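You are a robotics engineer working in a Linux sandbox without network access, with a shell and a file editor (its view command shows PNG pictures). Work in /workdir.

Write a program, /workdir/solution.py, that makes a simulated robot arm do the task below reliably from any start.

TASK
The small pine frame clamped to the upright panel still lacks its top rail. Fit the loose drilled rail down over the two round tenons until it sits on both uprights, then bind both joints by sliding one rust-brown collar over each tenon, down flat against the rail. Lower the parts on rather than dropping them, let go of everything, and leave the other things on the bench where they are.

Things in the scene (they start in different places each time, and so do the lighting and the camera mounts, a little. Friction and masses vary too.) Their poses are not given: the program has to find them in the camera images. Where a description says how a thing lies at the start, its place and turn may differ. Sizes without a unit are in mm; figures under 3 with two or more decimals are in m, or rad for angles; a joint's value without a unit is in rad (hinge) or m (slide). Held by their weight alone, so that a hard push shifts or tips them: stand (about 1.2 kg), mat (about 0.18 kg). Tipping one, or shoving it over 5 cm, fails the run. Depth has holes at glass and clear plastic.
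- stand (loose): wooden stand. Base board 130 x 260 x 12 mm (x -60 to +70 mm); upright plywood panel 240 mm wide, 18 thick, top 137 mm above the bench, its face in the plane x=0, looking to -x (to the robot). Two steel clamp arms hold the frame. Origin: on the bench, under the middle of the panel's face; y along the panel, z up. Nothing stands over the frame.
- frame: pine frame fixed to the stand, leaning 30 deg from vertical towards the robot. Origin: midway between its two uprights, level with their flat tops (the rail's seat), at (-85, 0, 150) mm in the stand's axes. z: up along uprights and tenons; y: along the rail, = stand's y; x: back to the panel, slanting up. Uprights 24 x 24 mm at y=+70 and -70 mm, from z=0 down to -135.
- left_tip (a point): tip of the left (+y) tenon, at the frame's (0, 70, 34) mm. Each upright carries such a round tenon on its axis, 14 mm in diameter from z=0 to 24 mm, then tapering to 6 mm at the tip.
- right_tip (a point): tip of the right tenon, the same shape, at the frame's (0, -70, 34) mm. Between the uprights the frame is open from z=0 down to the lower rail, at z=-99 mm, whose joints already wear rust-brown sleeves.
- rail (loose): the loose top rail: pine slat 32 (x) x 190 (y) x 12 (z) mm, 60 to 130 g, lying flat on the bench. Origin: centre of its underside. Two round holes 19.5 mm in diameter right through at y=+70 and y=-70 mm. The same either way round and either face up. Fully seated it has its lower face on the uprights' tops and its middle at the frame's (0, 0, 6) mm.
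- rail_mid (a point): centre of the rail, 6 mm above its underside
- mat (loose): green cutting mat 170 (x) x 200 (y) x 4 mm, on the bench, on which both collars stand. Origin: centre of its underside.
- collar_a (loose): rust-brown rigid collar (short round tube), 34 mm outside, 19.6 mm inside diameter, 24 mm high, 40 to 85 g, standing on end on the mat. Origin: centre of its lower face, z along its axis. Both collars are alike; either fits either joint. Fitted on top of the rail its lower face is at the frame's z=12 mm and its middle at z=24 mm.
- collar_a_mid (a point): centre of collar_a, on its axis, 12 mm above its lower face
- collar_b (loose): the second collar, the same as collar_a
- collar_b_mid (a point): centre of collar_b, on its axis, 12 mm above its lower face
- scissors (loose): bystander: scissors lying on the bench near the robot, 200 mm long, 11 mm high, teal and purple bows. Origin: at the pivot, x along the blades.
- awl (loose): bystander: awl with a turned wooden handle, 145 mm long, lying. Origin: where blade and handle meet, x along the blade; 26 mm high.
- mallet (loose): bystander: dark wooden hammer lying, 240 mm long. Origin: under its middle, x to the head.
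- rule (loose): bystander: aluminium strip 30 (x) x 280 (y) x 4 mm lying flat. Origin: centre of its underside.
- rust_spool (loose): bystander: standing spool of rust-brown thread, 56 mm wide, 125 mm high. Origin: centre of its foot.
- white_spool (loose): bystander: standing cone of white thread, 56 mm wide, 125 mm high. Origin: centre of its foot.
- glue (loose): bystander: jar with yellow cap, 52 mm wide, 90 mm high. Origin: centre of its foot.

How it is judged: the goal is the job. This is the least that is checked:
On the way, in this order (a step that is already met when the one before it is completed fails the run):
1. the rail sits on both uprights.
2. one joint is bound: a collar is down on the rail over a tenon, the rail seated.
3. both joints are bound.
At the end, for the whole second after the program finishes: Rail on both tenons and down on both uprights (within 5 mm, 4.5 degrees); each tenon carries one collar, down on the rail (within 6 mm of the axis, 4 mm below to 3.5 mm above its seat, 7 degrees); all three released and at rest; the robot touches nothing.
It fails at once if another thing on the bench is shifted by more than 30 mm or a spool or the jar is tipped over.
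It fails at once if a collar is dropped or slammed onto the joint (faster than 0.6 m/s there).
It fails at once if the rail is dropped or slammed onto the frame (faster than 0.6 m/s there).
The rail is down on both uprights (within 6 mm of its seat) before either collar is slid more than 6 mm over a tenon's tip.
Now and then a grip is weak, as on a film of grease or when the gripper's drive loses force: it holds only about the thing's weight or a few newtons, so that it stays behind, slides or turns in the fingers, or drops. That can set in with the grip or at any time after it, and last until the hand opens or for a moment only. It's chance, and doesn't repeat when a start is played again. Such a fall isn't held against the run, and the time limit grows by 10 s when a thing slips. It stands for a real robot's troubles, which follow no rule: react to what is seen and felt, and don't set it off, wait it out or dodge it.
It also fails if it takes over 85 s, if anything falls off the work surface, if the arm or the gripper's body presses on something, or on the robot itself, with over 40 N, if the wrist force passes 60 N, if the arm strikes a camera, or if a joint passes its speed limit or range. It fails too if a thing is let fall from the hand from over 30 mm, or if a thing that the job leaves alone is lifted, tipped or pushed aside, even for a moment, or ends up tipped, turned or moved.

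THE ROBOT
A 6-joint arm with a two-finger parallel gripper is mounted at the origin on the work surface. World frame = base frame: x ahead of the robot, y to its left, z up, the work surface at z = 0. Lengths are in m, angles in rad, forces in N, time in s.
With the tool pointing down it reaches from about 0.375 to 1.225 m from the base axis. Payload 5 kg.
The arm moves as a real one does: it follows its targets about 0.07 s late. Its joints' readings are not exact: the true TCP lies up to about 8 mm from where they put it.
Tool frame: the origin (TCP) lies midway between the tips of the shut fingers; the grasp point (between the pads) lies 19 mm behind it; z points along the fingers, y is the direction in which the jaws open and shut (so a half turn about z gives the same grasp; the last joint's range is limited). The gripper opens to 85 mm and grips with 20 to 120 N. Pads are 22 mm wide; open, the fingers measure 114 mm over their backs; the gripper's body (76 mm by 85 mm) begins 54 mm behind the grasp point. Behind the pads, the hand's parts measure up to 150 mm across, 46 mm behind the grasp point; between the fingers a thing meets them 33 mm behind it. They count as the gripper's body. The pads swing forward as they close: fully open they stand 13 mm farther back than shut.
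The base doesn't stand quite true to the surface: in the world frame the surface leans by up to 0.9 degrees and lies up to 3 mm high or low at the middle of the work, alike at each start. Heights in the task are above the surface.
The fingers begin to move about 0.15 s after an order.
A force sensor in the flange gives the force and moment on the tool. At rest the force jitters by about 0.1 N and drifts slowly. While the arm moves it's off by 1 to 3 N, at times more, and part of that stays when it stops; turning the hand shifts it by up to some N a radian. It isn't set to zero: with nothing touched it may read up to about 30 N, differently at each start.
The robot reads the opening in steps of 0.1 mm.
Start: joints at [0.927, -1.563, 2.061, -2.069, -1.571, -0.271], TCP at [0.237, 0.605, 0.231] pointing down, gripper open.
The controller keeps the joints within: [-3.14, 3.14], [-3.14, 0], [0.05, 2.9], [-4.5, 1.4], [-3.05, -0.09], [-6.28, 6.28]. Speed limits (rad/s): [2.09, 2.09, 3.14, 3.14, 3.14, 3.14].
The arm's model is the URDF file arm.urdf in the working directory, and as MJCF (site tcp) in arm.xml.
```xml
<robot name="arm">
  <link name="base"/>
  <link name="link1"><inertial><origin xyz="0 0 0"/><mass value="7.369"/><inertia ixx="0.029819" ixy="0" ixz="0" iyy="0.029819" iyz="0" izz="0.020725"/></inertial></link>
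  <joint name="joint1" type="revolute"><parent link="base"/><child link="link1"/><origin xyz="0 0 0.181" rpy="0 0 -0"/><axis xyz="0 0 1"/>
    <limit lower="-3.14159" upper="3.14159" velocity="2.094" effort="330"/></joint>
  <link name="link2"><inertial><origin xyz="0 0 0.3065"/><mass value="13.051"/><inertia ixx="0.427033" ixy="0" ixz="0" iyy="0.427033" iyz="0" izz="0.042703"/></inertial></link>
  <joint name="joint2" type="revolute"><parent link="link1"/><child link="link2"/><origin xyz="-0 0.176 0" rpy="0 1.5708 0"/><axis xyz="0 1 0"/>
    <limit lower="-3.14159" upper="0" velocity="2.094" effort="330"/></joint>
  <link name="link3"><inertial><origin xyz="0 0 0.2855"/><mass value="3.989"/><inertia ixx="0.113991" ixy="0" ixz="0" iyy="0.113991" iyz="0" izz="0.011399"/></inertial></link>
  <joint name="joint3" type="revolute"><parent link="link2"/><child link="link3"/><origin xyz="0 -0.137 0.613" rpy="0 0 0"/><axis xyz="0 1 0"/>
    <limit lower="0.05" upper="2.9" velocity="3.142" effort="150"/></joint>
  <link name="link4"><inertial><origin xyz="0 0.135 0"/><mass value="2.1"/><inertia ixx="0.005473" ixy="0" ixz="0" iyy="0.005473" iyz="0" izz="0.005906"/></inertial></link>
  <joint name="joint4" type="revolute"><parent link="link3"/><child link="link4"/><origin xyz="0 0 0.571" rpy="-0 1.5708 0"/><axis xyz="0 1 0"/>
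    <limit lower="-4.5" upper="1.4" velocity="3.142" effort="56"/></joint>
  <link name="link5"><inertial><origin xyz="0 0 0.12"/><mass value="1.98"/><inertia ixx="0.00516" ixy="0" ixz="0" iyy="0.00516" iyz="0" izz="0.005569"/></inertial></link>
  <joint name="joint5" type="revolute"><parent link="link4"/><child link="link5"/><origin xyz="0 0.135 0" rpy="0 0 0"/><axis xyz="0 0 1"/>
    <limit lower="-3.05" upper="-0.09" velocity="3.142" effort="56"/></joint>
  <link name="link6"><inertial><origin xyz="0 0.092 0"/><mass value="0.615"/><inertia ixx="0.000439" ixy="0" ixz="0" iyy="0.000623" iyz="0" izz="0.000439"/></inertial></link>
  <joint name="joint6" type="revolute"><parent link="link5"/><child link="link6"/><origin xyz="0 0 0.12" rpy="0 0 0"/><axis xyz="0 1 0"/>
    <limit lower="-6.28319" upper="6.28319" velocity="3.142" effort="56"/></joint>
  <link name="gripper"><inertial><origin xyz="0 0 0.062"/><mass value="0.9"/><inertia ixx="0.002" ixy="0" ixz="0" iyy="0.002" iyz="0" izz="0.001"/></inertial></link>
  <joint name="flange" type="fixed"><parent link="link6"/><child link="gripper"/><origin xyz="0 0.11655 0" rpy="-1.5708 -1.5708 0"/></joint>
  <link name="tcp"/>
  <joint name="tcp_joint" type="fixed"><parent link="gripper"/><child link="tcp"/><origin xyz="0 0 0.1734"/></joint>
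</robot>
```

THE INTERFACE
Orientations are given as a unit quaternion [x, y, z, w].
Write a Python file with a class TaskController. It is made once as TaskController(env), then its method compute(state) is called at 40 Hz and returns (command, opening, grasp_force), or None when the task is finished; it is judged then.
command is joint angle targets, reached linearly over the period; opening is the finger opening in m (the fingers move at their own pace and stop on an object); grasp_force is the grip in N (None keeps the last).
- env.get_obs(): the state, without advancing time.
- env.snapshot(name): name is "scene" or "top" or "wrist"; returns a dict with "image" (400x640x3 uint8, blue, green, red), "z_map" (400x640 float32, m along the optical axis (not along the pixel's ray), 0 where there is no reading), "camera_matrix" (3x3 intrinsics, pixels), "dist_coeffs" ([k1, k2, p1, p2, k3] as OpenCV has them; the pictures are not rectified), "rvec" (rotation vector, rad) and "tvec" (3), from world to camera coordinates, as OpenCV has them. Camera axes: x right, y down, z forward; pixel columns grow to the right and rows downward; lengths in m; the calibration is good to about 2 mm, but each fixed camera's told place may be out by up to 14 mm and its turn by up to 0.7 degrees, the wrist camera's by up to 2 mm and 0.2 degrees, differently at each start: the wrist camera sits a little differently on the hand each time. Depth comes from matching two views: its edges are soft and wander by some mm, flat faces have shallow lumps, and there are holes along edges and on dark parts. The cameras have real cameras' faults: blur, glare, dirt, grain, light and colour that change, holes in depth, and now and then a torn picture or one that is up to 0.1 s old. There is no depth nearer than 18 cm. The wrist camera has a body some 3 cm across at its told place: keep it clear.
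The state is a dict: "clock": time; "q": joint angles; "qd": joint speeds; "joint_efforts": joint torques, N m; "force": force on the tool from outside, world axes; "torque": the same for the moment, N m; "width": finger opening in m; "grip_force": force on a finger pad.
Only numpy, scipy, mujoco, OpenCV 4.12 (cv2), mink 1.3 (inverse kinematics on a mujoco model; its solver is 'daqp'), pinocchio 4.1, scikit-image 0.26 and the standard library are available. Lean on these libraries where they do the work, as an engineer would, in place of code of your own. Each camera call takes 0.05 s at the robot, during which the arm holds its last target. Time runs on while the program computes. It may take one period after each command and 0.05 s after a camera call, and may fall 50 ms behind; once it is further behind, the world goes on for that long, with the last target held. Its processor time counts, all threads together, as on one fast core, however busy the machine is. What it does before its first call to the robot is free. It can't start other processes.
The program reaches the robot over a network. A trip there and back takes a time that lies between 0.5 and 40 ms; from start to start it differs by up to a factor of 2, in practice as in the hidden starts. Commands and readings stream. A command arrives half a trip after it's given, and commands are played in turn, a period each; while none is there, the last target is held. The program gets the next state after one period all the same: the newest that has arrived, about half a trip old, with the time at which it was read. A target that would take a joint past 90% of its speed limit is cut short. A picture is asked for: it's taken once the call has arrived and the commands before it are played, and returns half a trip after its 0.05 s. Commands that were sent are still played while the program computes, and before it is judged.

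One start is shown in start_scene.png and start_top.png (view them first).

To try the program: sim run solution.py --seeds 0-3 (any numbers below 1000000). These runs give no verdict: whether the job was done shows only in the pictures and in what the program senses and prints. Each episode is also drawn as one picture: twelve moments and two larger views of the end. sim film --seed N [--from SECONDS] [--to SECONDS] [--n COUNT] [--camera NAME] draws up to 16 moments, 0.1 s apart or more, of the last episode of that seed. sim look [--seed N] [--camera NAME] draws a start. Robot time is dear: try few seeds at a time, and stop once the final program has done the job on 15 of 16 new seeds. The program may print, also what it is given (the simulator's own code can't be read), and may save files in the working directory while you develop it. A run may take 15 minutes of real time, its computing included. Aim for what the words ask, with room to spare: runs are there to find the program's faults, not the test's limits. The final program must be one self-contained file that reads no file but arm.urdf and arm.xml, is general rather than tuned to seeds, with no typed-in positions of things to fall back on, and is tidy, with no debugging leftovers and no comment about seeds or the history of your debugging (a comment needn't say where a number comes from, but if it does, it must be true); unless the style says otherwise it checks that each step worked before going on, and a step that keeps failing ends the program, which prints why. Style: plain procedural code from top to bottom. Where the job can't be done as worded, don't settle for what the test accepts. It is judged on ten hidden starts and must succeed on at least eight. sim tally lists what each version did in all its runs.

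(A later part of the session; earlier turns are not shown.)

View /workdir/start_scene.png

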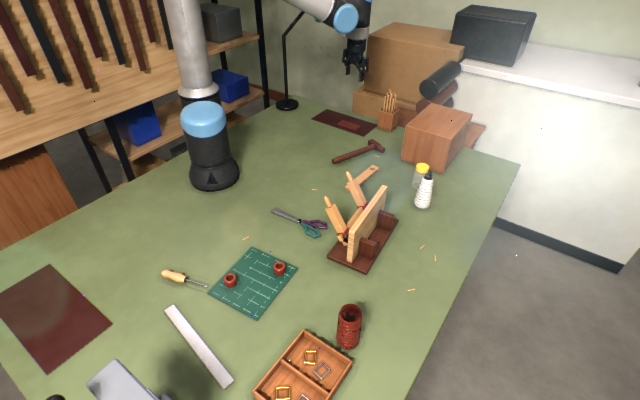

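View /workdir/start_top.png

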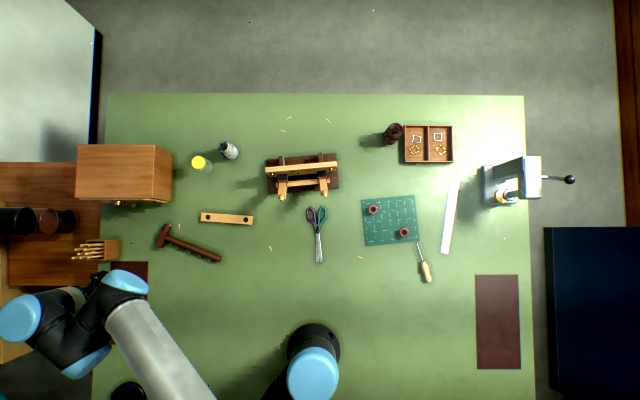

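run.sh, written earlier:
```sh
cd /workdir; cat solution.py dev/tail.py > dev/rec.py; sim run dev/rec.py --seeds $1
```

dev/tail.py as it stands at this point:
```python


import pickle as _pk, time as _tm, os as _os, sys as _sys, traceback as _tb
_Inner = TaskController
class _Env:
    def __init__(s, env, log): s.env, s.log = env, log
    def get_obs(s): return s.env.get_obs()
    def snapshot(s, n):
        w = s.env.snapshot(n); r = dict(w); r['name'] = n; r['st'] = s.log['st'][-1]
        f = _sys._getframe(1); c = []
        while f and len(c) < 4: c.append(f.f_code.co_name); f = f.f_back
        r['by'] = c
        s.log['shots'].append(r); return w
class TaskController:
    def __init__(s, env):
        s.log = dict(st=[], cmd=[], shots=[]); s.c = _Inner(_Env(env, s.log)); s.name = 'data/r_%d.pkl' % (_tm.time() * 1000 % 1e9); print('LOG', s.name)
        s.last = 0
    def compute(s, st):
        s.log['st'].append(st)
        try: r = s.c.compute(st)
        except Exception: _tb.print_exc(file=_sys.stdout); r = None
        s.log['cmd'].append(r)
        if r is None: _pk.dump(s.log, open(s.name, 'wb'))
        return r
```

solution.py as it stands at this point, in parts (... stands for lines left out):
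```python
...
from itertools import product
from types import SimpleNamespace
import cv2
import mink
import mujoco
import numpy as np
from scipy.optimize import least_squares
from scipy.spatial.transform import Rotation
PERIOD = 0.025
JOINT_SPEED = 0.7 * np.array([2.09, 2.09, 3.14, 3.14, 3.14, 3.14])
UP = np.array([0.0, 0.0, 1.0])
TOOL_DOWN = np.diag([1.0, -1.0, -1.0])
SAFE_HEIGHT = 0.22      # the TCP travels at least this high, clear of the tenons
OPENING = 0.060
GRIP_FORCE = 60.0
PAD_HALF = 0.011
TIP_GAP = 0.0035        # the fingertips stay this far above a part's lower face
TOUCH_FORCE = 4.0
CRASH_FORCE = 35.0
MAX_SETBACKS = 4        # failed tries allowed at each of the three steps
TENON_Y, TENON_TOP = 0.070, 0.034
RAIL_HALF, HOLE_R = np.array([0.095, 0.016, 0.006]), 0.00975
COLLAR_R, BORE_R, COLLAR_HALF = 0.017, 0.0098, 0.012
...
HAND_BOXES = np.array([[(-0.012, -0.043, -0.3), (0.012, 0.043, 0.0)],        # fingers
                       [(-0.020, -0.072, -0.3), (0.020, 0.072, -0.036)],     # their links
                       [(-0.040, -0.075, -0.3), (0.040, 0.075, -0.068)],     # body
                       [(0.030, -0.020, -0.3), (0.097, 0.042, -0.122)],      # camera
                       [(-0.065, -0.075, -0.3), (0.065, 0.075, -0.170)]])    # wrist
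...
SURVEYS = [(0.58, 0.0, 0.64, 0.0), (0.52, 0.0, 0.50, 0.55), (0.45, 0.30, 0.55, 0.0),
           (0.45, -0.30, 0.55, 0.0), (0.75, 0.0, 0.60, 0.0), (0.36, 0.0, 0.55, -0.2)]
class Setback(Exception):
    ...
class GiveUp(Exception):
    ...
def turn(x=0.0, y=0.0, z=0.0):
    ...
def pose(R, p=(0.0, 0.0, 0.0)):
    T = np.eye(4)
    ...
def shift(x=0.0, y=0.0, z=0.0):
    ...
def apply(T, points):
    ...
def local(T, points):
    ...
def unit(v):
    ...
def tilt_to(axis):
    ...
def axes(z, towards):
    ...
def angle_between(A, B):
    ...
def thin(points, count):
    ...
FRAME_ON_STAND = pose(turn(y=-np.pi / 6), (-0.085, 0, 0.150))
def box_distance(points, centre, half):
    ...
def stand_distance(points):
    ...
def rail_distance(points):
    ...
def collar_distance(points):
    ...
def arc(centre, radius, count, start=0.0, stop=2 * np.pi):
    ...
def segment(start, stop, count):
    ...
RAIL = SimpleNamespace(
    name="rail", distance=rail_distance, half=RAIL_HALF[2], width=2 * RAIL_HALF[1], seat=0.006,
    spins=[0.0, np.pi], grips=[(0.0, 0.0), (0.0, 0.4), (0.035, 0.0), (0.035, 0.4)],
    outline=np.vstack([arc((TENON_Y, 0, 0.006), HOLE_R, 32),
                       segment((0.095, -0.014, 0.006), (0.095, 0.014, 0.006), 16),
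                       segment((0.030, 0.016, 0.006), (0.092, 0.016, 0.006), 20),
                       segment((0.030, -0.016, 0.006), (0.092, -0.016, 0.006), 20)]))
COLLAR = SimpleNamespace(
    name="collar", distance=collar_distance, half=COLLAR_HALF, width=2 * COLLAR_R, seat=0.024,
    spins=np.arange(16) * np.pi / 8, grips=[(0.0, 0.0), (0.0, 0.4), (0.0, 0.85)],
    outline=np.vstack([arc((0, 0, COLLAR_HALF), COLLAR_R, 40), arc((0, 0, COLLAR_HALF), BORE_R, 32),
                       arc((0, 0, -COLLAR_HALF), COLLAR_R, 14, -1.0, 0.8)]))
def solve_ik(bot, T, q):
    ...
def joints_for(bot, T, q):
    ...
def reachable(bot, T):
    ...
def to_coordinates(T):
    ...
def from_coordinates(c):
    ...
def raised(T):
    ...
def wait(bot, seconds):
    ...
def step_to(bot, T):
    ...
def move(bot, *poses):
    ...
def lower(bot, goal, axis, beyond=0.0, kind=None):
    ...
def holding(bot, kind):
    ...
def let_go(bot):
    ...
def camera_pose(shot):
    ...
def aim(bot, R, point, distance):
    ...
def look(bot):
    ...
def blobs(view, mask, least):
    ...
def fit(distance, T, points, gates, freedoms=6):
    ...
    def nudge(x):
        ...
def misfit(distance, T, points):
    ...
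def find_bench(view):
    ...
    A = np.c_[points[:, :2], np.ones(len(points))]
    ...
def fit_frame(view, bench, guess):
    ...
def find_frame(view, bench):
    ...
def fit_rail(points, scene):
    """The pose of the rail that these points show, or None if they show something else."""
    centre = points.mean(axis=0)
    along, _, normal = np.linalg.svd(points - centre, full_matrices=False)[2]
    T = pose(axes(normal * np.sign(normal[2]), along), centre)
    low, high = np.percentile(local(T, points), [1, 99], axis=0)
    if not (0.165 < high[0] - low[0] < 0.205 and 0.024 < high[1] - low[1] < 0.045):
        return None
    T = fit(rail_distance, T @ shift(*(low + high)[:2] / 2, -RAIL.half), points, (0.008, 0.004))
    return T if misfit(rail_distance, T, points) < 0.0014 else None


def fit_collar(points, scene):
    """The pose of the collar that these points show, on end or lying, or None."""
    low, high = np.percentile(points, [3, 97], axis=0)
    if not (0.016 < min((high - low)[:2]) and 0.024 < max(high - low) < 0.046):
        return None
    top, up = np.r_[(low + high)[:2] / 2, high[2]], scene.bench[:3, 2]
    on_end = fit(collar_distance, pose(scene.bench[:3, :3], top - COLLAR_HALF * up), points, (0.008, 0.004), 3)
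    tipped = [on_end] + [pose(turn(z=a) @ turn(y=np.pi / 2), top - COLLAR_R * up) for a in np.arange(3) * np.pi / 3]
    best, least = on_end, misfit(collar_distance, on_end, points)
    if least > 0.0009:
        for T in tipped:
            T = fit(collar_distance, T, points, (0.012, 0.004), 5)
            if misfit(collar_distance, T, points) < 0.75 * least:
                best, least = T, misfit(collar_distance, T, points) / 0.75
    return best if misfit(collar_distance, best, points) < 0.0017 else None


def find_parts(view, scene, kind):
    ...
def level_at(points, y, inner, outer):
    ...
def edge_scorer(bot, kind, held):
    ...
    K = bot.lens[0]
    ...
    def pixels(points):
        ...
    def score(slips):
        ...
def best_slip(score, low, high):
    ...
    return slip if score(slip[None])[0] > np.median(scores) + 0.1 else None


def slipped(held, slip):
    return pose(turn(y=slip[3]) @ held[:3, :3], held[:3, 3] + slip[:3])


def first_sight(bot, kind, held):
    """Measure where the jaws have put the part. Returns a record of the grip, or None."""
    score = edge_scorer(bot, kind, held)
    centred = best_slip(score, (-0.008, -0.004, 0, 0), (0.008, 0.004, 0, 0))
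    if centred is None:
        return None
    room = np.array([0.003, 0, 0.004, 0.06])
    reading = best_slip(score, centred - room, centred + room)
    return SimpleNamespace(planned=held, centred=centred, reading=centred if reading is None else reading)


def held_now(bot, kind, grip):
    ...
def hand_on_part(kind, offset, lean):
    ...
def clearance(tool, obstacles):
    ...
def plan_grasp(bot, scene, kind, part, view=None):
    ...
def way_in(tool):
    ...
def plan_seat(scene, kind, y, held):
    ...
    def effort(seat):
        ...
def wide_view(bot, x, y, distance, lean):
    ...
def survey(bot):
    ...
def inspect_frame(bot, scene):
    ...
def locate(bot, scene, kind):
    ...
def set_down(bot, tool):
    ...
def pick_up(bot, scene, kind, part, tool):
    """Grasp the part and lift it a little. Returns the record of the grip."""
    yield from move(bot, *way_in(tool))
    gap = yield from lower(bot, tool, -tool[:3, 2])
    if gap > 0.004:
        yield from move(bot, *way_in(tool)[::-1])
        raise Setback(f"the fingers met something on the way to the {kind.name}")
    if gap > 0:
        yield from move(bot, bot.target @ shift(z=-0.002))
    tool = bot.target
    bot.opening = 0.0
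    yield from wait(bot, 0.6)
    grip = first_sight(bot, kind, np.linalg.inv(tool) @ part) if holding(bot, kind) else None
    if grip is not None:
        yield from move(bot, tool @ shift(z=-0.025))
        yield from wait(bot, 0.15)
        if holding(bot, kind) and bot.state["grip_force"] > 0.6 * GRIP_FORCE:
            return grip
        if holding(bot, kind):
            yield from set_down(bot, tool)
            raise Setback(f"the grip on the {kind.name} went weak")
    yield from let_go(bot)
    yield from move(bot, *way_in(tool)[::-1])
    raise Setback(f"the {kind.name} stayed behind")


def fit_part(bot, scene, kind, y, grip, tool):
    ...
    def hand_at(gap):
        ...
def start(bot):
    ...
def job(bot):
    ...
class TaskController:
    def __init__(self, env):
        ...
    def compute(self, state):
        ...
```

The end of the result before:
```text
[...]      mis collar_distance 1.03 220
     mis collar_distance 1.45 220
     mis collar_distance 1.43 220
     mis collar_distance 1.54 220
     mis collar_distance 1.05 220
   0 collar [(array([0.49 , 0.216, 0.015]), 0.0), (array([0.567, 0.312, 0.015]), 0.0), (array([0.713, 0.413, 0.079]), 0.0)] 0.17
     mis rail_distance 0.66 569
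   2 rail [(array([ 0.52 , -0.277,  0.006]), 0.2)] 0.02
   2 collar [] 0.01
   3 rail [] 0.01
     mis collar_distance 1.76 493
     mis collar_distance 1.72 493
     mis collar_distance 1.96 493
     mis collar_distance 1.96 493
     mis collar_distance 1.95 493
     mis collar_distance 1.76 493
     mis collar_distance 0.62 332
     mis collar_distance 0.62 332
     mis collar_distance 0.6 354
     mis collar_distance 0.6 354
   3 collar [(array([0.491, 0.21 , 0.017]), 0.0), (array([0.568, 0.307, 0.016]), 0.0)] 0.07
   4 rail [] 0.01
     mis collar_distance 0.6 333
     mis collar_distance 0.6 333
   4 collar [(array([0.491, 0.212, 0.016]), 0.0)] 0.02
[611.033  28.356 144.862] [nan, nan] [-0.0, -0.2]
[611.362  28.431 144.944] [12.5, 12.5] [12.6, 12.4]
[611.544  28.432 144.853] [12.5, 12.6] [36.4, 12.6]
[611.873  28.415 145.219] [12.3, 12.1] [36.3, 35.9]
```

```bash
cd /workdir; python3 - <<'E'
s=open('/workdir/solution.py').read()
s=s.replace('''    top, up = np.r_[(low + high)[:2] / 2, high[2]], scene.bench[:3, 2]
''','''    top, up = np.r_[(low + high)[:2] / 2, high[2]], scene.bench[:3, 2]
    x, y, z = local(scene.frame, top)
    if local(scene.bench, top)[2] > 0.052 and not (abs(x) < 0.05 and abs(y) < 0.11 and z > 0):
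        return None     # neither on the bench nor on top of the frame: a sleeve, a spool or the jar
''')
s=s.replace("if least > 0.0009:","if least > 0.001:").replace("points) < 0.0017 else","points) < 0.0014 else")
open('/workdir/solution.py','w').write(s)
E
python3 - <<'E'
s=open('/workdir/dev/tail.py').read()
s+='''

def _wrap(name, show):
    f = globals()[name]
    def g(*a, **k):
        r = f(*a, **k); show(r, *a, **k); return r
    globals()[name] = g
def _wrapg(name, show):
    f = globals()[name]
    def g(*a, **k):
        r = yield from f(*a, **k); show(r, *a, **k); return r
    globals()[name] = g
_mm = lambda v: None if v is None else (np.array(v) * [1e3, 1e3, 1e3, 57.3]).round(1).tolist()
def _bs(r, score, low, high):
    if low[2] != high[2] and low[1] == high[1] and high[2] - low[2] < .01: print('      ref', _mm(r), end='')
    else:
        g = np.random.default_rng(0).uniform(low, high, (300, 4))
        print('      slip', _mm(r), None if r is None else round(float(score(r[None])[0] - np.median(score(g))), 2), end='')
_wrap('best_slip', _bs)
_wrapg('lower', lambda r, bot, goal, axis, **k: print('\\n  %.1f lower gap %.1f aside %.1f w %.1f g %.0f' % (bot.state['clock'], r * 1e3, 1e3 * np.linalg.norm((bot.target - goal)[:3, 3] - r * axis), bot.state['width'] * 1e3, bot.state['grip_force']), end=''))
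_wrapg('inspect_frame', lambda r, bot, sc: print('\\n  frame', (sc.frame[:3, 3] * 1e3).round(1), r))
'''
open('/workdir/dev/tail.py','w').write(s)
E
bash dev/run.sh 2-5
```

```text
seed 2: ran (57.78 s, 0.19 s of it while the program computed)
  peaks (forces smoothed over 0.04 s; joint_speed as a share of its limit): {'wrist_N': 12.49, 'joint_speed': 0.71}
  printed:
    LOG data/r_222426716.pkl
    
      frame [556.   14.1 143.9] (False, [-0.07, 0.07])
    
      8.1 lower gap -0.1 aside 0.0 w 59.9 g 0      slip [-0.2, -0.4, 0.0, 0.0] 0.41      ref [-0.2, -0.4, 0.4, 0.9]      slip [-0.1, -0.4, -0.2, 1.4] 0.25
      13.1 lower gap 0.6 aside 0.0 w 30.2 g 60      slip [-0.2, -0.4, -7.8, -2.5] 0.23      slip [0.0, -0.4, 0.3, 1.8] 0.25
      15.6 lower gap 0.4 aside 0.0 w 30.2 g 60      slip [-0.3, -0.4, -9.2, -3.0] 0.22
      19.6 lower gap -0.1 aside 0.0 w 30.2 g 60
      frame [556.8  13.7 143.8] (False, [-0.07, 0.07])
    22.4 s: the rail could not be lined up with the frame
    
      28.5 lower gap -0.1 aside 0.0 w 59.9 g 0      slip [-0.2, -0.1, 0.0, 0.0] 0.4      ref [-0.2, -0.1, 0.7, 1.2]      slip [0.2, -0.1, 0.8, -0.1] 0.25
      33.2 lower gap 2.8 aside 0.0 w 29.7 g 63      slip [0.5, -0.1, 2.8, 0.7] 0.2
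      frame [558.2  14.  144. ] (True, [-0.07, 0.07])
    35.2 s: rail fitted
    
      39.1 lower gap -0.1 aside 0.0 w 59.9 g 0      slip [-0.5, -0.3, 0.0, 0.0] 0.21      ref [-1.4, -0.3, 1.2, -0.9]      slip [-2.3, -0.3, 3.1, -0.0] 0.17
      43.9 lower gap -0.2 aside 0.0 w 31.5 g 60      slip [-2.4, -0.3, 3.5, 0.3] 0.19
      frame [558.3  13.7 143.7] (True, [0.07])
    45.9 s: collar fitted
    
      50.0 lower gap -0.1 aside 0.0 w 59.9 g 0      slip [-0.2, 0.2, 0.0, 0.0] 0.2      ref [-0.8, 0.2, 0.8, -1.2]      slip [-1.4, 0.2, 1.3, 2.8] 0.2
      54.5 lower gap 1.0 aside 0.0 w 32.3 g 60      slip [-1.1, 0.2, 1.0, -0.9] 0.19
      frame [558.6  13.6 143.8] (True, [])
    56.4 s: collar fitted
    Done: the rail is seated and both joints are bound.
seed 3: ran (37.59 s, 0.18 s of it while the program computed)
  peaks (forces smoothed over 0.04 s; joint_speed as a share of its limit): {'wrist_N': 9.34, 'joint_speed': 0.71}
  printed:
    LOG data/r_222426727.pkl
    
      frame [585.  -40.6 143.8] (False, [-0.07, 0.07])
    
      7.7 lower gap -0.1 aside 0.0 w 59.9 g 0      slip [-0.2, -0.6, 0.0, 0.0] 0.41      ref [-0.1, -0.6, 0.8, 1.6]      slip [-0.1, -0.6, -0.6, 1.8] 0.35
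      12.6 lower gap 0.4 aside 0.0 w 30.2 g 60      slip [-0.1, -0.6, -0.6, 1.6] 0.34
      frame [585.2 -40.8 143.6] (True, [-0.07, 0.07])
    14.6 s: rail fitted
    
      18.6 lower gap -0.1 aside 0.0 w 59.9 g 0      slip [-1.3, -0.7, 0.0, 0.0] 0.23      ref [-2.1, -0.7, 1.1, -1.6]      slip [-1.1, -0.7, 0.2, 0.0] 0.2
      23.4 lower gap 0.6 aside 0.0 w 32.4 g 60      slip [-1.4, -0.7, 0.5, 0.3] 0.18
      frame [585.7 -40.9 143.7] (True, [0.07])
    25.4 s: collar fitted
    
      29.8 lower gap -0.1 aside 0.0 w 59.9 g 0      slip [-0.6, -0.7, 0.0, 0.0] 0.24      ref [-1.5, -0.7, 1.2, -1.5]      slip [-2.3, -0.7, 2.4, -2.9] 0.21
      34.3 lower gap 1.0 aside 0.0 w 32.4 g 60      slip [-1.8, -0.7, 1.7, -1.0] 0.19
      frame [585.9 -41.  143.6] (True, [])
    36.2 s: collar fitted
    Done: the rail is seated and both joints are bound.
seed 4: ran (37.38 s, 0.11 s of it while the program computed)
  peaks (forces smoothed over 0.04 s; joint_speed as a share of its limit): {'wrist_N': 9.1, 'joint_speed': 0.71}
  printed:
    LOG data/r_222426727.pkl
    
      frame [586.5  -5.7 142.6] (False, [-0.07, 0.07])
    
      8.0 lower gap -0.1 aside 0.0 w 59.9 g 0      slip [-0.9, -0.1, 0.0, 0.0] 0.44      ref [-0.9, -0.1, 0.5, 1.4]      slip [-0.7, -0.1, -0.3, 1.6] 0.3
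      12.9 lower gap 0.6 aside 0.0 w 30.3 g 60      slip [-1.0, -0.1, -1.2, 0.8] 0.25
      frame [587.   -5.4 142.6] (True, [-0.07, 0.07])
    14.9 s: rail fitted
    
      18.9 lower gap -0.1 aside 0.0 w 59.9 g 0      slip [-1.5, -0.4, 0.0, 0.0] 0.24      ref [-2.7, -0.4, 1.7, -1.4]      slip [-1.6, -0.4, 0.9, 1.0] 0.16
      23.6 lower gap 0.1 aside 0.0 w 32.1 g 60      slip [-3.2, -0.4, 3.1, -0.5] 0.23
      frame [587.3  -5.5 142.3] (True, [0.07])
    25.6 s: collar fitted
    
      29.7 lower gap -0.1 aside 0.0 w 59.9 g 0      slip [-0.5, -0.2, 0.0, 0.0] 0.27      ref [-1.4, -0.2, 1.2, -1.0]      slip [-1.5, -0.2, 1.2, -1.0] 0.18
      34.1 lower gap 1.2 aside 0.0 w 32.0 g 60      slip [-2.0, -0.2, 2.4, -0.5] 0.22
      frame [587.6  -5.9 142.4] (True, [])
    36.0 s: collar fitted
    Done: the rail is seated and both joints are bound.
seed 5: ran (46.88 s, 0.25 s of it while the program computed)
  peaks (forces smoothed over 0.04 s; joint_speed as a share of its limit): {'wrist_N': 8.68, 'joint_speed': 0.71}
  printed:
    LOG data/r_222426689.pkl
    
      frame [552.2  14.4 142.8] (False, [-0.07, 0.07])
    
      8.6 lower gap -0.1 aside 0.0 w 59.9 g 0      slip [1.7, 0.2, 0.0, 0.0] 0.42      ref [1.6, 0.2, 0.2, 1.0]      slip [2.2, 0.2, 3.2, 3.2] 0.3
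      14.1 lower gap -0.9 aside 0.0 w 30.2 g 60      slip [1.7, 0.2, -0.8, 1.5] 0.26
      frame [552.3  14.6 142.6] (True, [-0.07, 0.07])
    16.1 s: rail fitted
    
      20.1 lower gap -0.1 aside 0.0 w 59.9 g 0      slip [0.0, -0.1, 0.0, 0.0] 0.28      ref [-0.5, -0.1, 0.5, -1.2]
      23.0 lower gap -2.0 aside 0.0 w 32.4 g 924.4 s: the grip on the collar went weak
    
      27.7 lower gap -0.1 aside 0.0 w 59.9 g 0      slip [0.0, 0.0, 0.0, 0.0] 0.28      ref [-0.5, 0.0, 0.5, -1.2]      slip [-0.6, 0.0, 0.5, -1.7] 0.23
      32.2 lower gap 0.4 aside 0.0 w 31.4 g 60      slip [-0.7, 0.0, 0.8, -2.2] 0.25
      frame [552.5  14.4 142.5] (True, [0.07])
    34.1 s: collar fitted
    
      38.4 lower gap -0.1 aside 0.0 w 59.9 g 0      slip [1.1, -0.1, 0.0, 0.0] 0.26      ref [0.3, -0.1, 0.9, -1.6]      slip [-0.3, -0.1, 2.1, -1.3] 0.22
      43.4 lower gap 1.3 aside 0.0 w 31.5 g 60      slip [-0.5, -0.1, 2.7, -2.1] 0.24
      frame [552.9  14.5 142.6] (True, [])
    45.4 s: collar fitted
    Done: the rail is seated and both joints are bound.
seed 2 drawn, picture: /workdir/pics/film_11_2.png
seed 3 drawn, picture: /workdir/pics/film_11_3.png
seed 4 drawn, picture: /workdir/pics/film_11_4.png
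seed 5 drawn, picture: /workdir/pics/film_11_5.png
4 run
```

```bash
cd /workdir; ls -la data; sed -i "s/_tm.time() \* 1000 % 1e9/_tm.time() * 1e6 % 1e12/" dev/tail.py; python3 -m dev.shots data/r_222426716.pkl; python3 -m dev.trace data/r_222426716.pkl 8 36
```

View /workdir/m.png

View /workdir/t.png

```text
total 209876
drwxr-xr-x 2 agent agent     4096 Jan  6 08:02 .
drwxr-xr-x 5 agent agent     4096 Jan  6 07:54 ..
-rw-r--r-- 1 agent agent 12549202 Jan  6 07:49 e_21762786.pkl
-rw-r--r-- 1 agent agent 12549202 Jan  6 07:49 e_21763294.pkl
-rw-r--r-- 1 agent agent 12549202 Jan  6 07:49 e_21763723.pkl
-rw-r--r-- 1 agent agent 12549202 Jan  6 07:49 e_21763863.pkl
-rw-r--r-- 1 agent agent 38396512 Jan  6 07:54 r_221955383.pkl
-rw-r--r-- 1 agent agent  3653087 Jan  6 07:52 r_221955387.pkl
-rw-r--r-- 1 agent agent 36689064 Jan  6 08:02 r_222426689.pkl
-rw-r--r-- 1 agent agent 47648701 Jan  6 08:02 r_222426716.pkl
-rw-r--r-- 1 agent agent 32929115 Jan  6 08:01 r_222426727.pkl
-rw-r--r-- 1 agent agent  5377887 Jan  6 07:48 s_0.pkl
```

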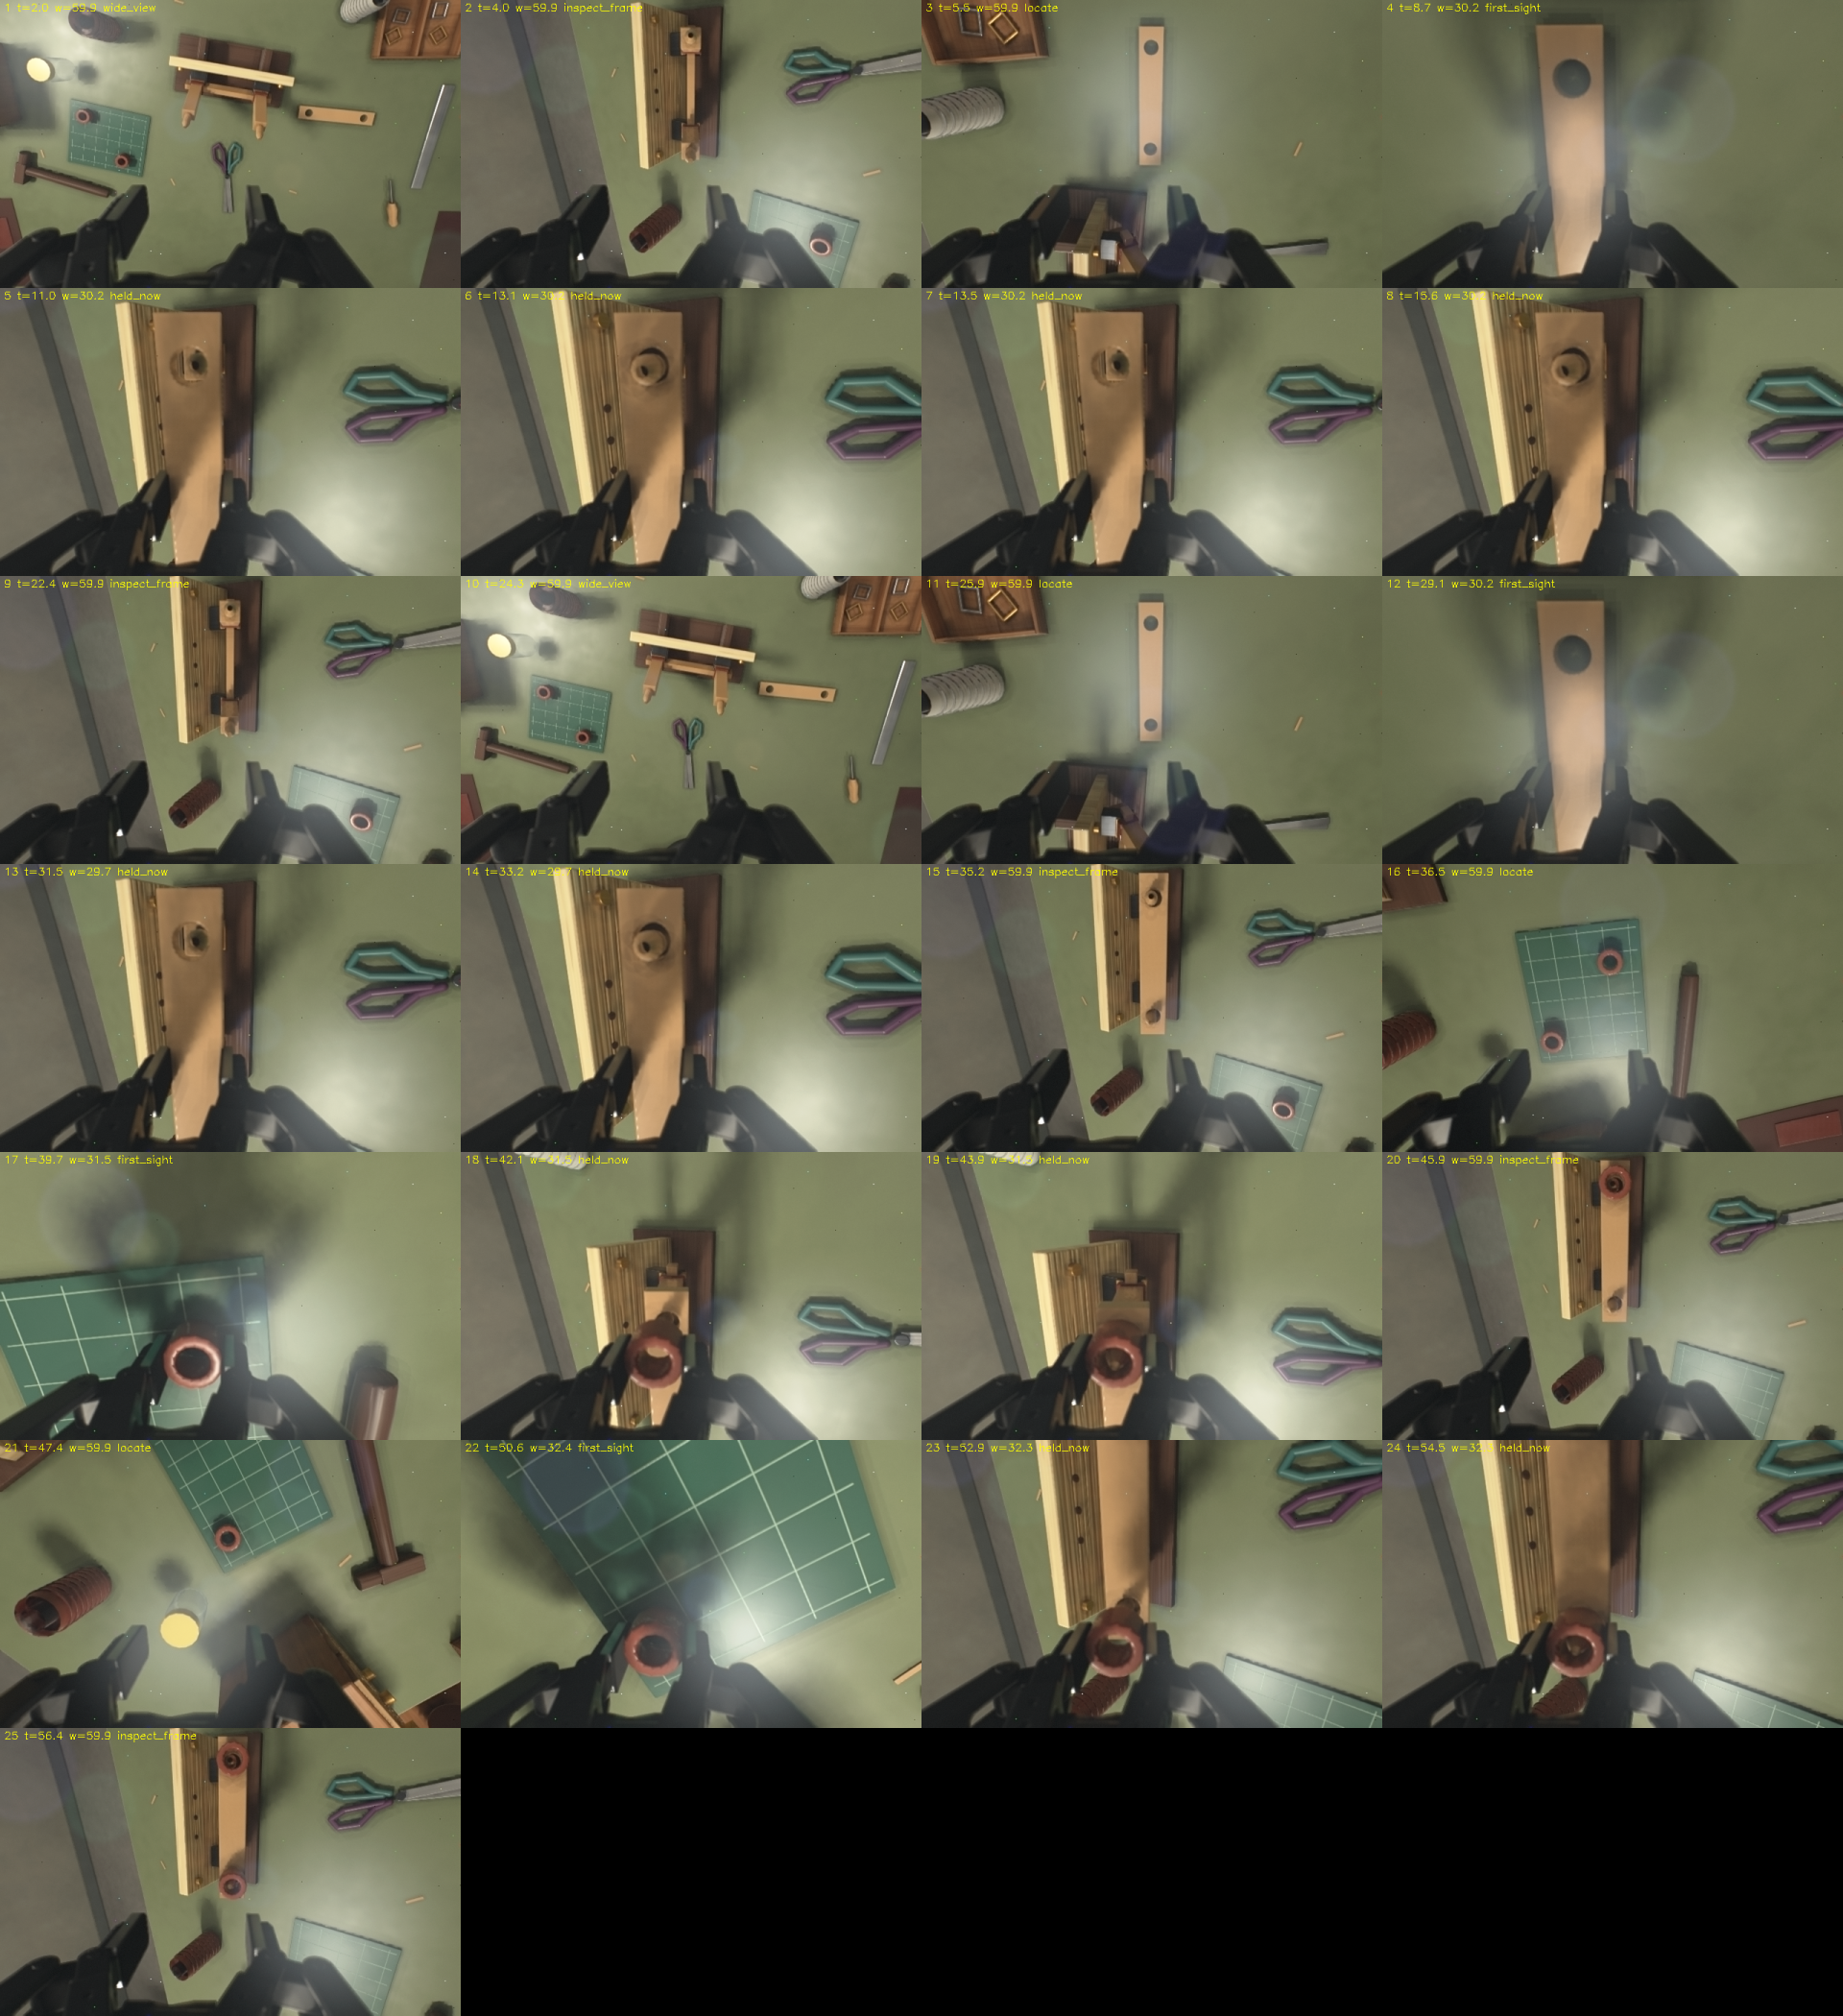

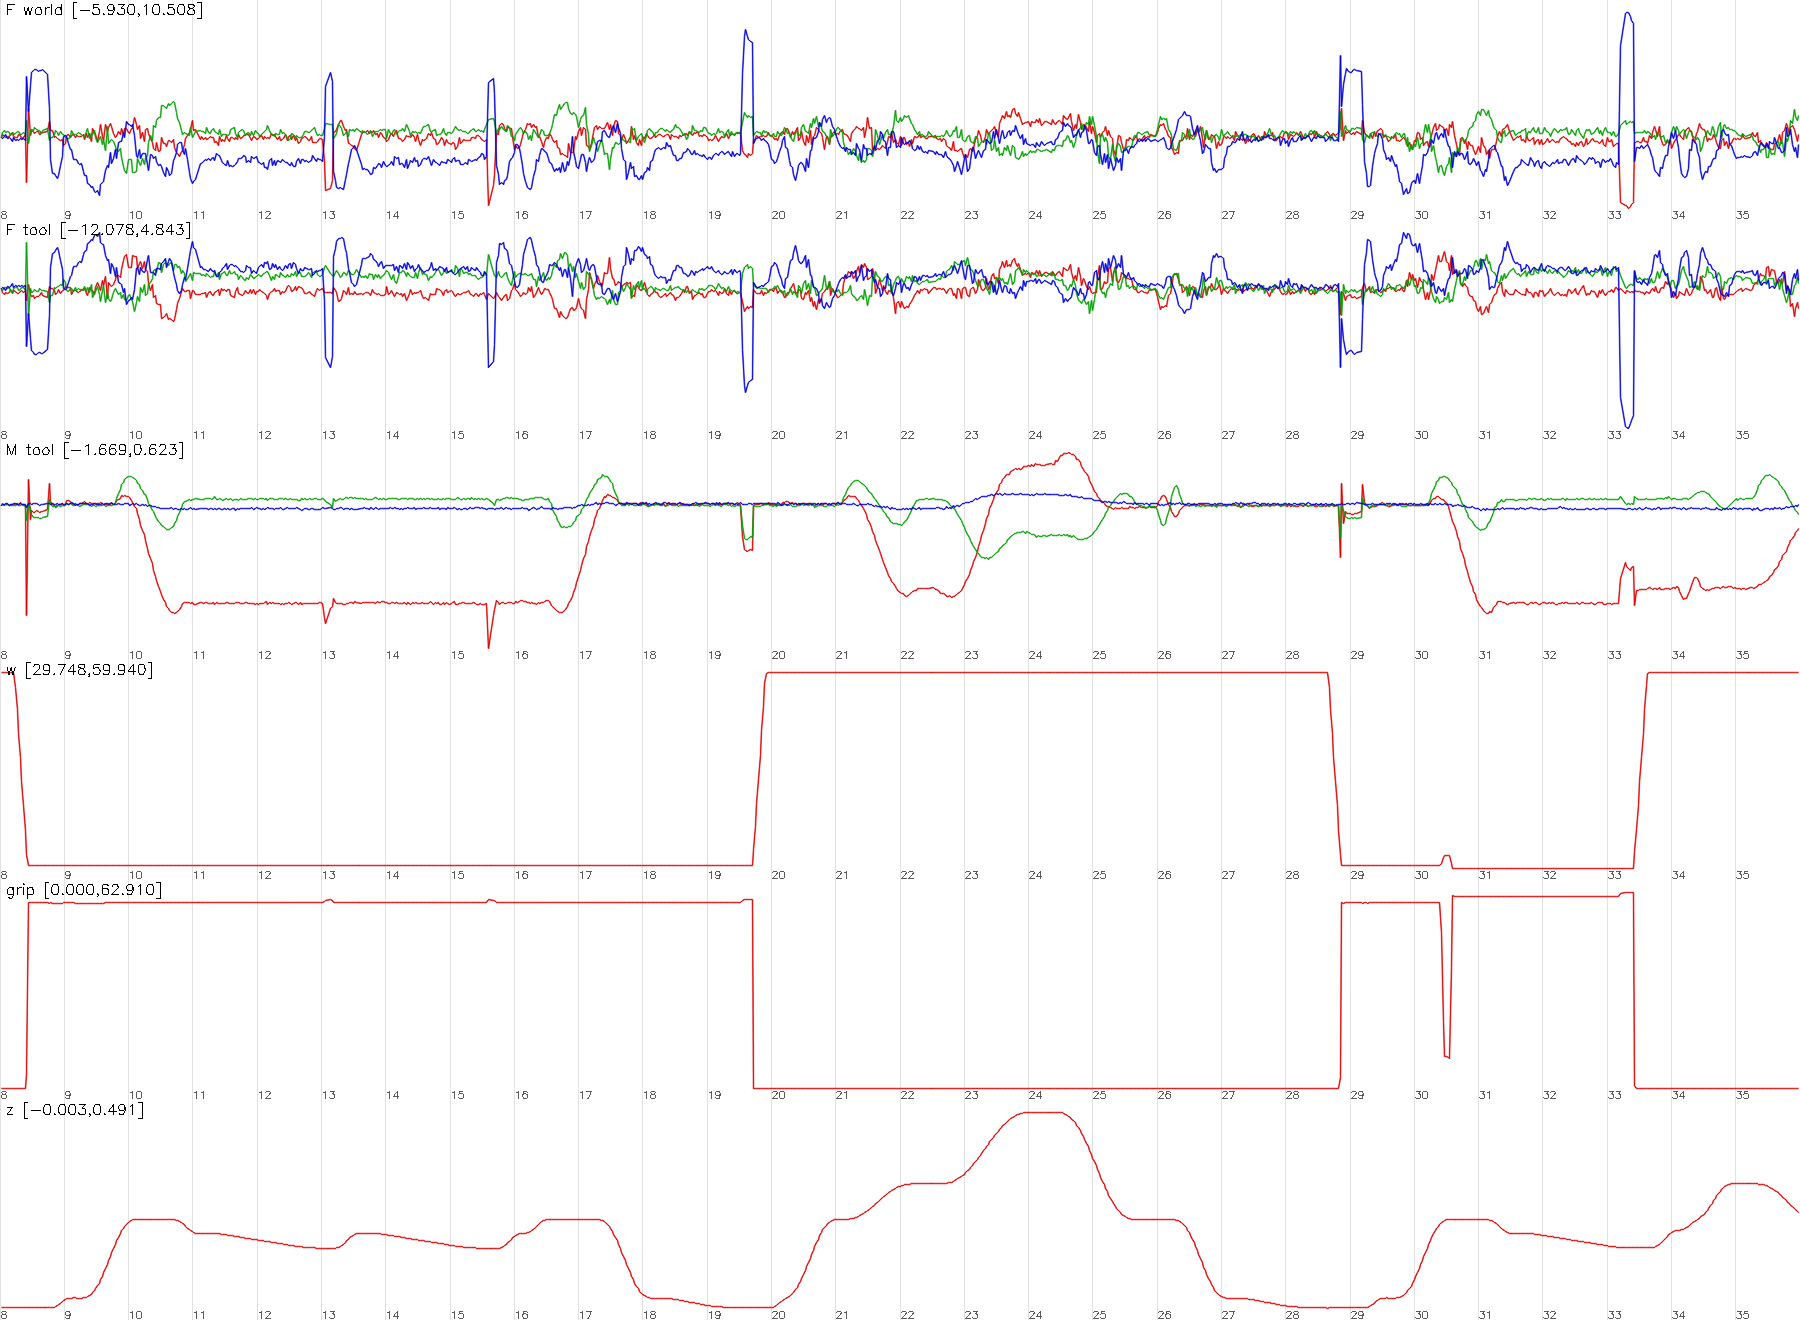

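```bash
cd /workdir; cat > dev/ih2.py <<'E'
import solution as s, pickle, glob, numpy as np, sys
from dev.off import mkbot, NS
np.set_printoptions(precision=1,suppress=True,linewidth=170)
U=np.array([1e3,1e3,1e3,57.3])
if len(sys.argv)>1: s.RAIL.outline=np.vstack([s.RAIL.outline,s.segment((-.055,-.016,.006),(-.025,-.016,.006),14),s.segment((.014,-.016,.006),(.028,-.016,.006),5)])
for f in sorted(glob.glob('data/r_2224*')):
    S=pickle.load(open(f,'rb'))['shots']; b=mkbot(S[0],S[0]['st']['q'])
    for i,x in enumerate(S):
        b.env=NS(snapshot=lambda n:x)
        if x['by'][1]=='first_sight':
            k=s.RAIL if x['st']['width']<.0307 else s.COLLAR
            g=s.first_sight(b,k,np.linalg.inv(s.hand_on_part(k,0,0))); print(f[-9:],k.name,g.centred*U,g.reading*U)
        if x['by'][1]=='held_now':
            sc=s.edge_scorer(b,k,g.planned); out=[]
            for lam in (0,.003,.006):
                pen=lambda z:sc(z)-lam*np.linalg.norm((z-g.reading)/[.001,1,.001,.02],axis=1)
                r=s.best_slip(pen,g.reading - (0.008, 0, 0.008, 0.24), g.reading + (0.008, 0, 0.018, 0.24))
                out+=[(r-g.reading)*U, round(float(sc(r[None])[0]-sc(g.reading[None])[0]),3)]
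            print('    ',i,*out)
E
python3 -m dev.ih2; echo; python3 -m dev.ih2 1 | grep -A4 rail
```

```text
26689.pkl rail [1.7 0.3 0.  0. ] [1.6 0.3 0.4 1.3]
     5 [0.5 0.  2.1 1.3] 0.014 [ 0.3  0.  -0.1 -0.1] 0.015 [0.3 0.  0.  0. ] 0.015
     6 [ 0.   0.  -3.2 -1.2] 0.018 [ 0.2  0.  -0.7  0.5] 0.019 [ 0.2  0.  -0.6  0.5] 0.019
26689.pkl collar [ 0.  -0.2  0.   0. ] [-0.6 -0.2  0.7 -1.4]
26689.pkl collar [ 0. -0.  0.  0.] [-0.6 -0.   0.5 -1.3]
     12 [-0.2  0.   0.1 -0.6] 0.001 [ 0.  0. -0. -0.] 0.0 [ 0.  0. -0. -0.] 0.0
     13 [-0.1  0.   0.3 -0.8] 0.004 [-0.1  0.   0.3 -0.7] 0.004 [ 0.   0.  -0.  -0.3] 0.002
26689.pkl collar [ 1.1 -0.1  0.   0. ] [ 0.3 -0.1  0.8 -1.7]
     17 [-0.6  0.   1.1 -0. ] 0.003 [ 0.   0.   0.2 -0. ] 0.002 [ 0.1  0.   0.1 -0. ] 0.001
     18 [-0.6  0.   1.5 -0.5] 0.015 [-0.5  0.   1.4 -0.2] 0.015 [ 0.1  0.   0.4 -0. ] 0.01
26716.pkl rail [-0.2 -0.4  0.   0. ] [-0.2 -0.4  0.3  0.9]
     5 [ 0.2  0.  -0.2  1. ] 0.027 [ 0.1  0.  -0.6  0.5] 0.026 [ 0.2  0.  -0.2  0.9] 0.027
     6 [-0.   0.  -8.1 -3.4] 0.068 [-0.   0.  -7.3 -2.6] 0.067 [ 0.1  0.  -3.7  0.4] 0.053
     7 [ 0.2  0.  -0.2  1. ] 0.025 [ 0.2  0.  -0.2  0.9] 0.025 [ 0.2  0.  -0.2  0.8] 0.024
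     8 [-0.3  0.  -8.7 -2.9] 0.052 [-0.1  0.  -5.1  0.3] 0.044 [ 0.1  0.  -1.3  0.8] 0.021
26716.pkl rail [-0.2 -0.1  0.   0. ] [-0.2 -0.1  0.8  1.4]
     13 [ 0.4  0.  -1.1 -2.1] 0.04 [ 0.4  0.  -0.2 -1.3] 0.039 [ 0.5  0.   0.2 -0.9] 0.038
     14 [ 0.7  0.   1.6 -0.9] 0.046 [ 0.6  0.   1.1 -1.3] 0.046 [ 0.6  0.   0.9 -1.3] 0.045
26716.pkl collar [-0.5 -0.3  0.   0. ] [-1.2 -0.3  0.9 -0.3]
     18 [-1.   0.   1.8  0.4] 0.008 [-0.8  0.   1.6  0.4] 0.008 [0.1 0.  0.1 0. ] 0.001
     19 [-1.2  0.   2.5  0.7] 0.007 [-0.1  0.   0.5  0. ] 0.003 [-0.   0.   0.2  0. ] 0.002
26716.pkl collar [-0.2  0.2  0.   0. ] [-0.8  0.2  0.6 -1.2]
     23 [-0.7  0.   0.7  4.2] 0.009 [-0.2  0.   0.   0. ] 0.001 [-0.1  0.   0.   0. ] 0.001
     24 [-0.2  0.   0.2  0.4] 0.001 [-0.1  0.   0.   0. ] 0.0 [0. 0. 0. 0.] 0.0
26727.pkl rail [-0.9 -0.2  0.   0. ] [-0.9 -0.2 -0.3  0.7]
     5 [0.3 0.  1.1 1.8] 0.008 [ 0.3  0.  -0.   0.5] 0.007 [ 0.2  0.  -0.2  0.3] 0.006
     6 [0.  0.  0.5 1.2] 0.005 [-0.1  0.  -0.2  0.5] 0.005 [-0.1  0.  -0.6  0.2] 0.005
26727.pkl collar [-1.5 -0.4  0.   0. ] [-2.7 -0.4  1.6 -1.3]
     10 [ 1.3  0.  -1.1  2.2] 0.01 [0.4 0.  0.  0.5] 0.008 [0.3 0.  0.  0.3] 0.008
     11 [-0.5  0.   1.5  0.7] 0.013 [-0.4  0.   1.3  0.5] 0.012 [-0.   0.   0.7  0.4] 0.009
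26727.pkl collar [-0.5 -0.2  0.   0. ] [-1.4 -0.2  1.2 -1.1]
     15 [ 0.1  0.  -0.2  0. ] 0.001 [-0.1  0.   0.   0. ] 0.001 [-0.1  0.   0.   0. ] 0.001
     16 [-0.6  0.   1.1  0.3] 0.002 [0.  0.  0.2 0. ] 0.001 [0. 0. 0. 0.] 0.0

26689.pkl rail [1.7 0.2 0.  0. ] [1.7 0.2 1.  1.4]
     5 [0.9 0.  4.5 3.7] 0.016 [0.4 0.  0.  0. ] 0.01 [ 0.3  0.  -0.2  0. ] 0.01
     6 [ 0.1  0.  -1.5  0.2] 0.019 [ 0.1  0.  -1.2  0.5] 0.019 [ 0.2  0.  -0.1  1.2] 0.019
26689.pkl collar [ 0.  -0.2  0.   0. ] [-0.6 -0.2  0.7 -1.4]
26689.pkl collar [ 0. -0.  0.  0.] [-0.6 -0.   0.5 -1.3]
--
26716.pkl rail [-0.2 -0.4  0.   0. ] [-0.1 -0.4  1.4  1.9]
     5 [ 0.2  0.  -0.5  0.8] 0.027 [ 0.2  0.  -0.5  0.8] 0.027 [ 0.2  0.  -0.6  0.5] 0.026
     6 [-0.1  0.  -8.8 -4. ] 0.052 [-0.1  0.  -7.7 -2.9] 0.05 [ 0.1  0.  -3.9  0.4] 0.036
     7 [0.3 0.  0.6 1.8] 0.024 [ 0.2  0.  -0.6  0.5] 0.024 [ 0.2  0.  -0.6  0.5] 0.024
     8 [ 4.   0.  12.7 13.8] 0.032 [-0.2  0.  -6.3 -0.6] 0.034 [ 0.2  0.  -0.8  1.2] 0.014
26716.pkl rail [-0.2 -0.1  0.   0. ] [-0.2 -0.1  1.2  1.7]
     13 [ 0.5  0.   0.9 -0.7] 0.034 [ 0.4  0.   0.1 -1.3] 0.035 [ 0.4  0.   0.2 -1. ] 0.034
     14 [ 0.9  0.   2.2 -0.4] 0.041 [ 0.7  0.   1.  -1.3] 0.041 [ 0.7  0.   0.9 -1.3] 0.041
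26716.pkl collar [-0.5 -0.3  0.   0. ] [-1.2 -0.3  0.9 -0.3]
     18 [-1.   0.   1.8  0.4] 0.008 [-0.8  0.   1.6  0.4] 0.008 [0.1 0.  0.1 0. ] 0.001
--
26727.pkl rail [-0.9 -0.2  0.   0. ] [-0.8 -0.2  1.1  2. ]
     5 [0.6 0.  2.  2.6] 0.01 [ 0.3  0.  -0.1  0.5] 0.009 [ 0.3  0.  -0.1  0.4] 0.009
     6 [-0.   0.  -0.1  0.6] 0.005 [-0.   0.   0.1  0.7] 0.005 [-0.   0.  -0.1  0.5] 0.005
26727.pkl collar [-1.5 -0.4  0.   0. ] [-2.7 -0.4  1.6 -1.3]
     10 [ 1.3  0.  -1.1  2.2] 0.01 [0.4 0.  0.  0.5] 0.008 [0.3 0.  0.  0.3] 0.008
```

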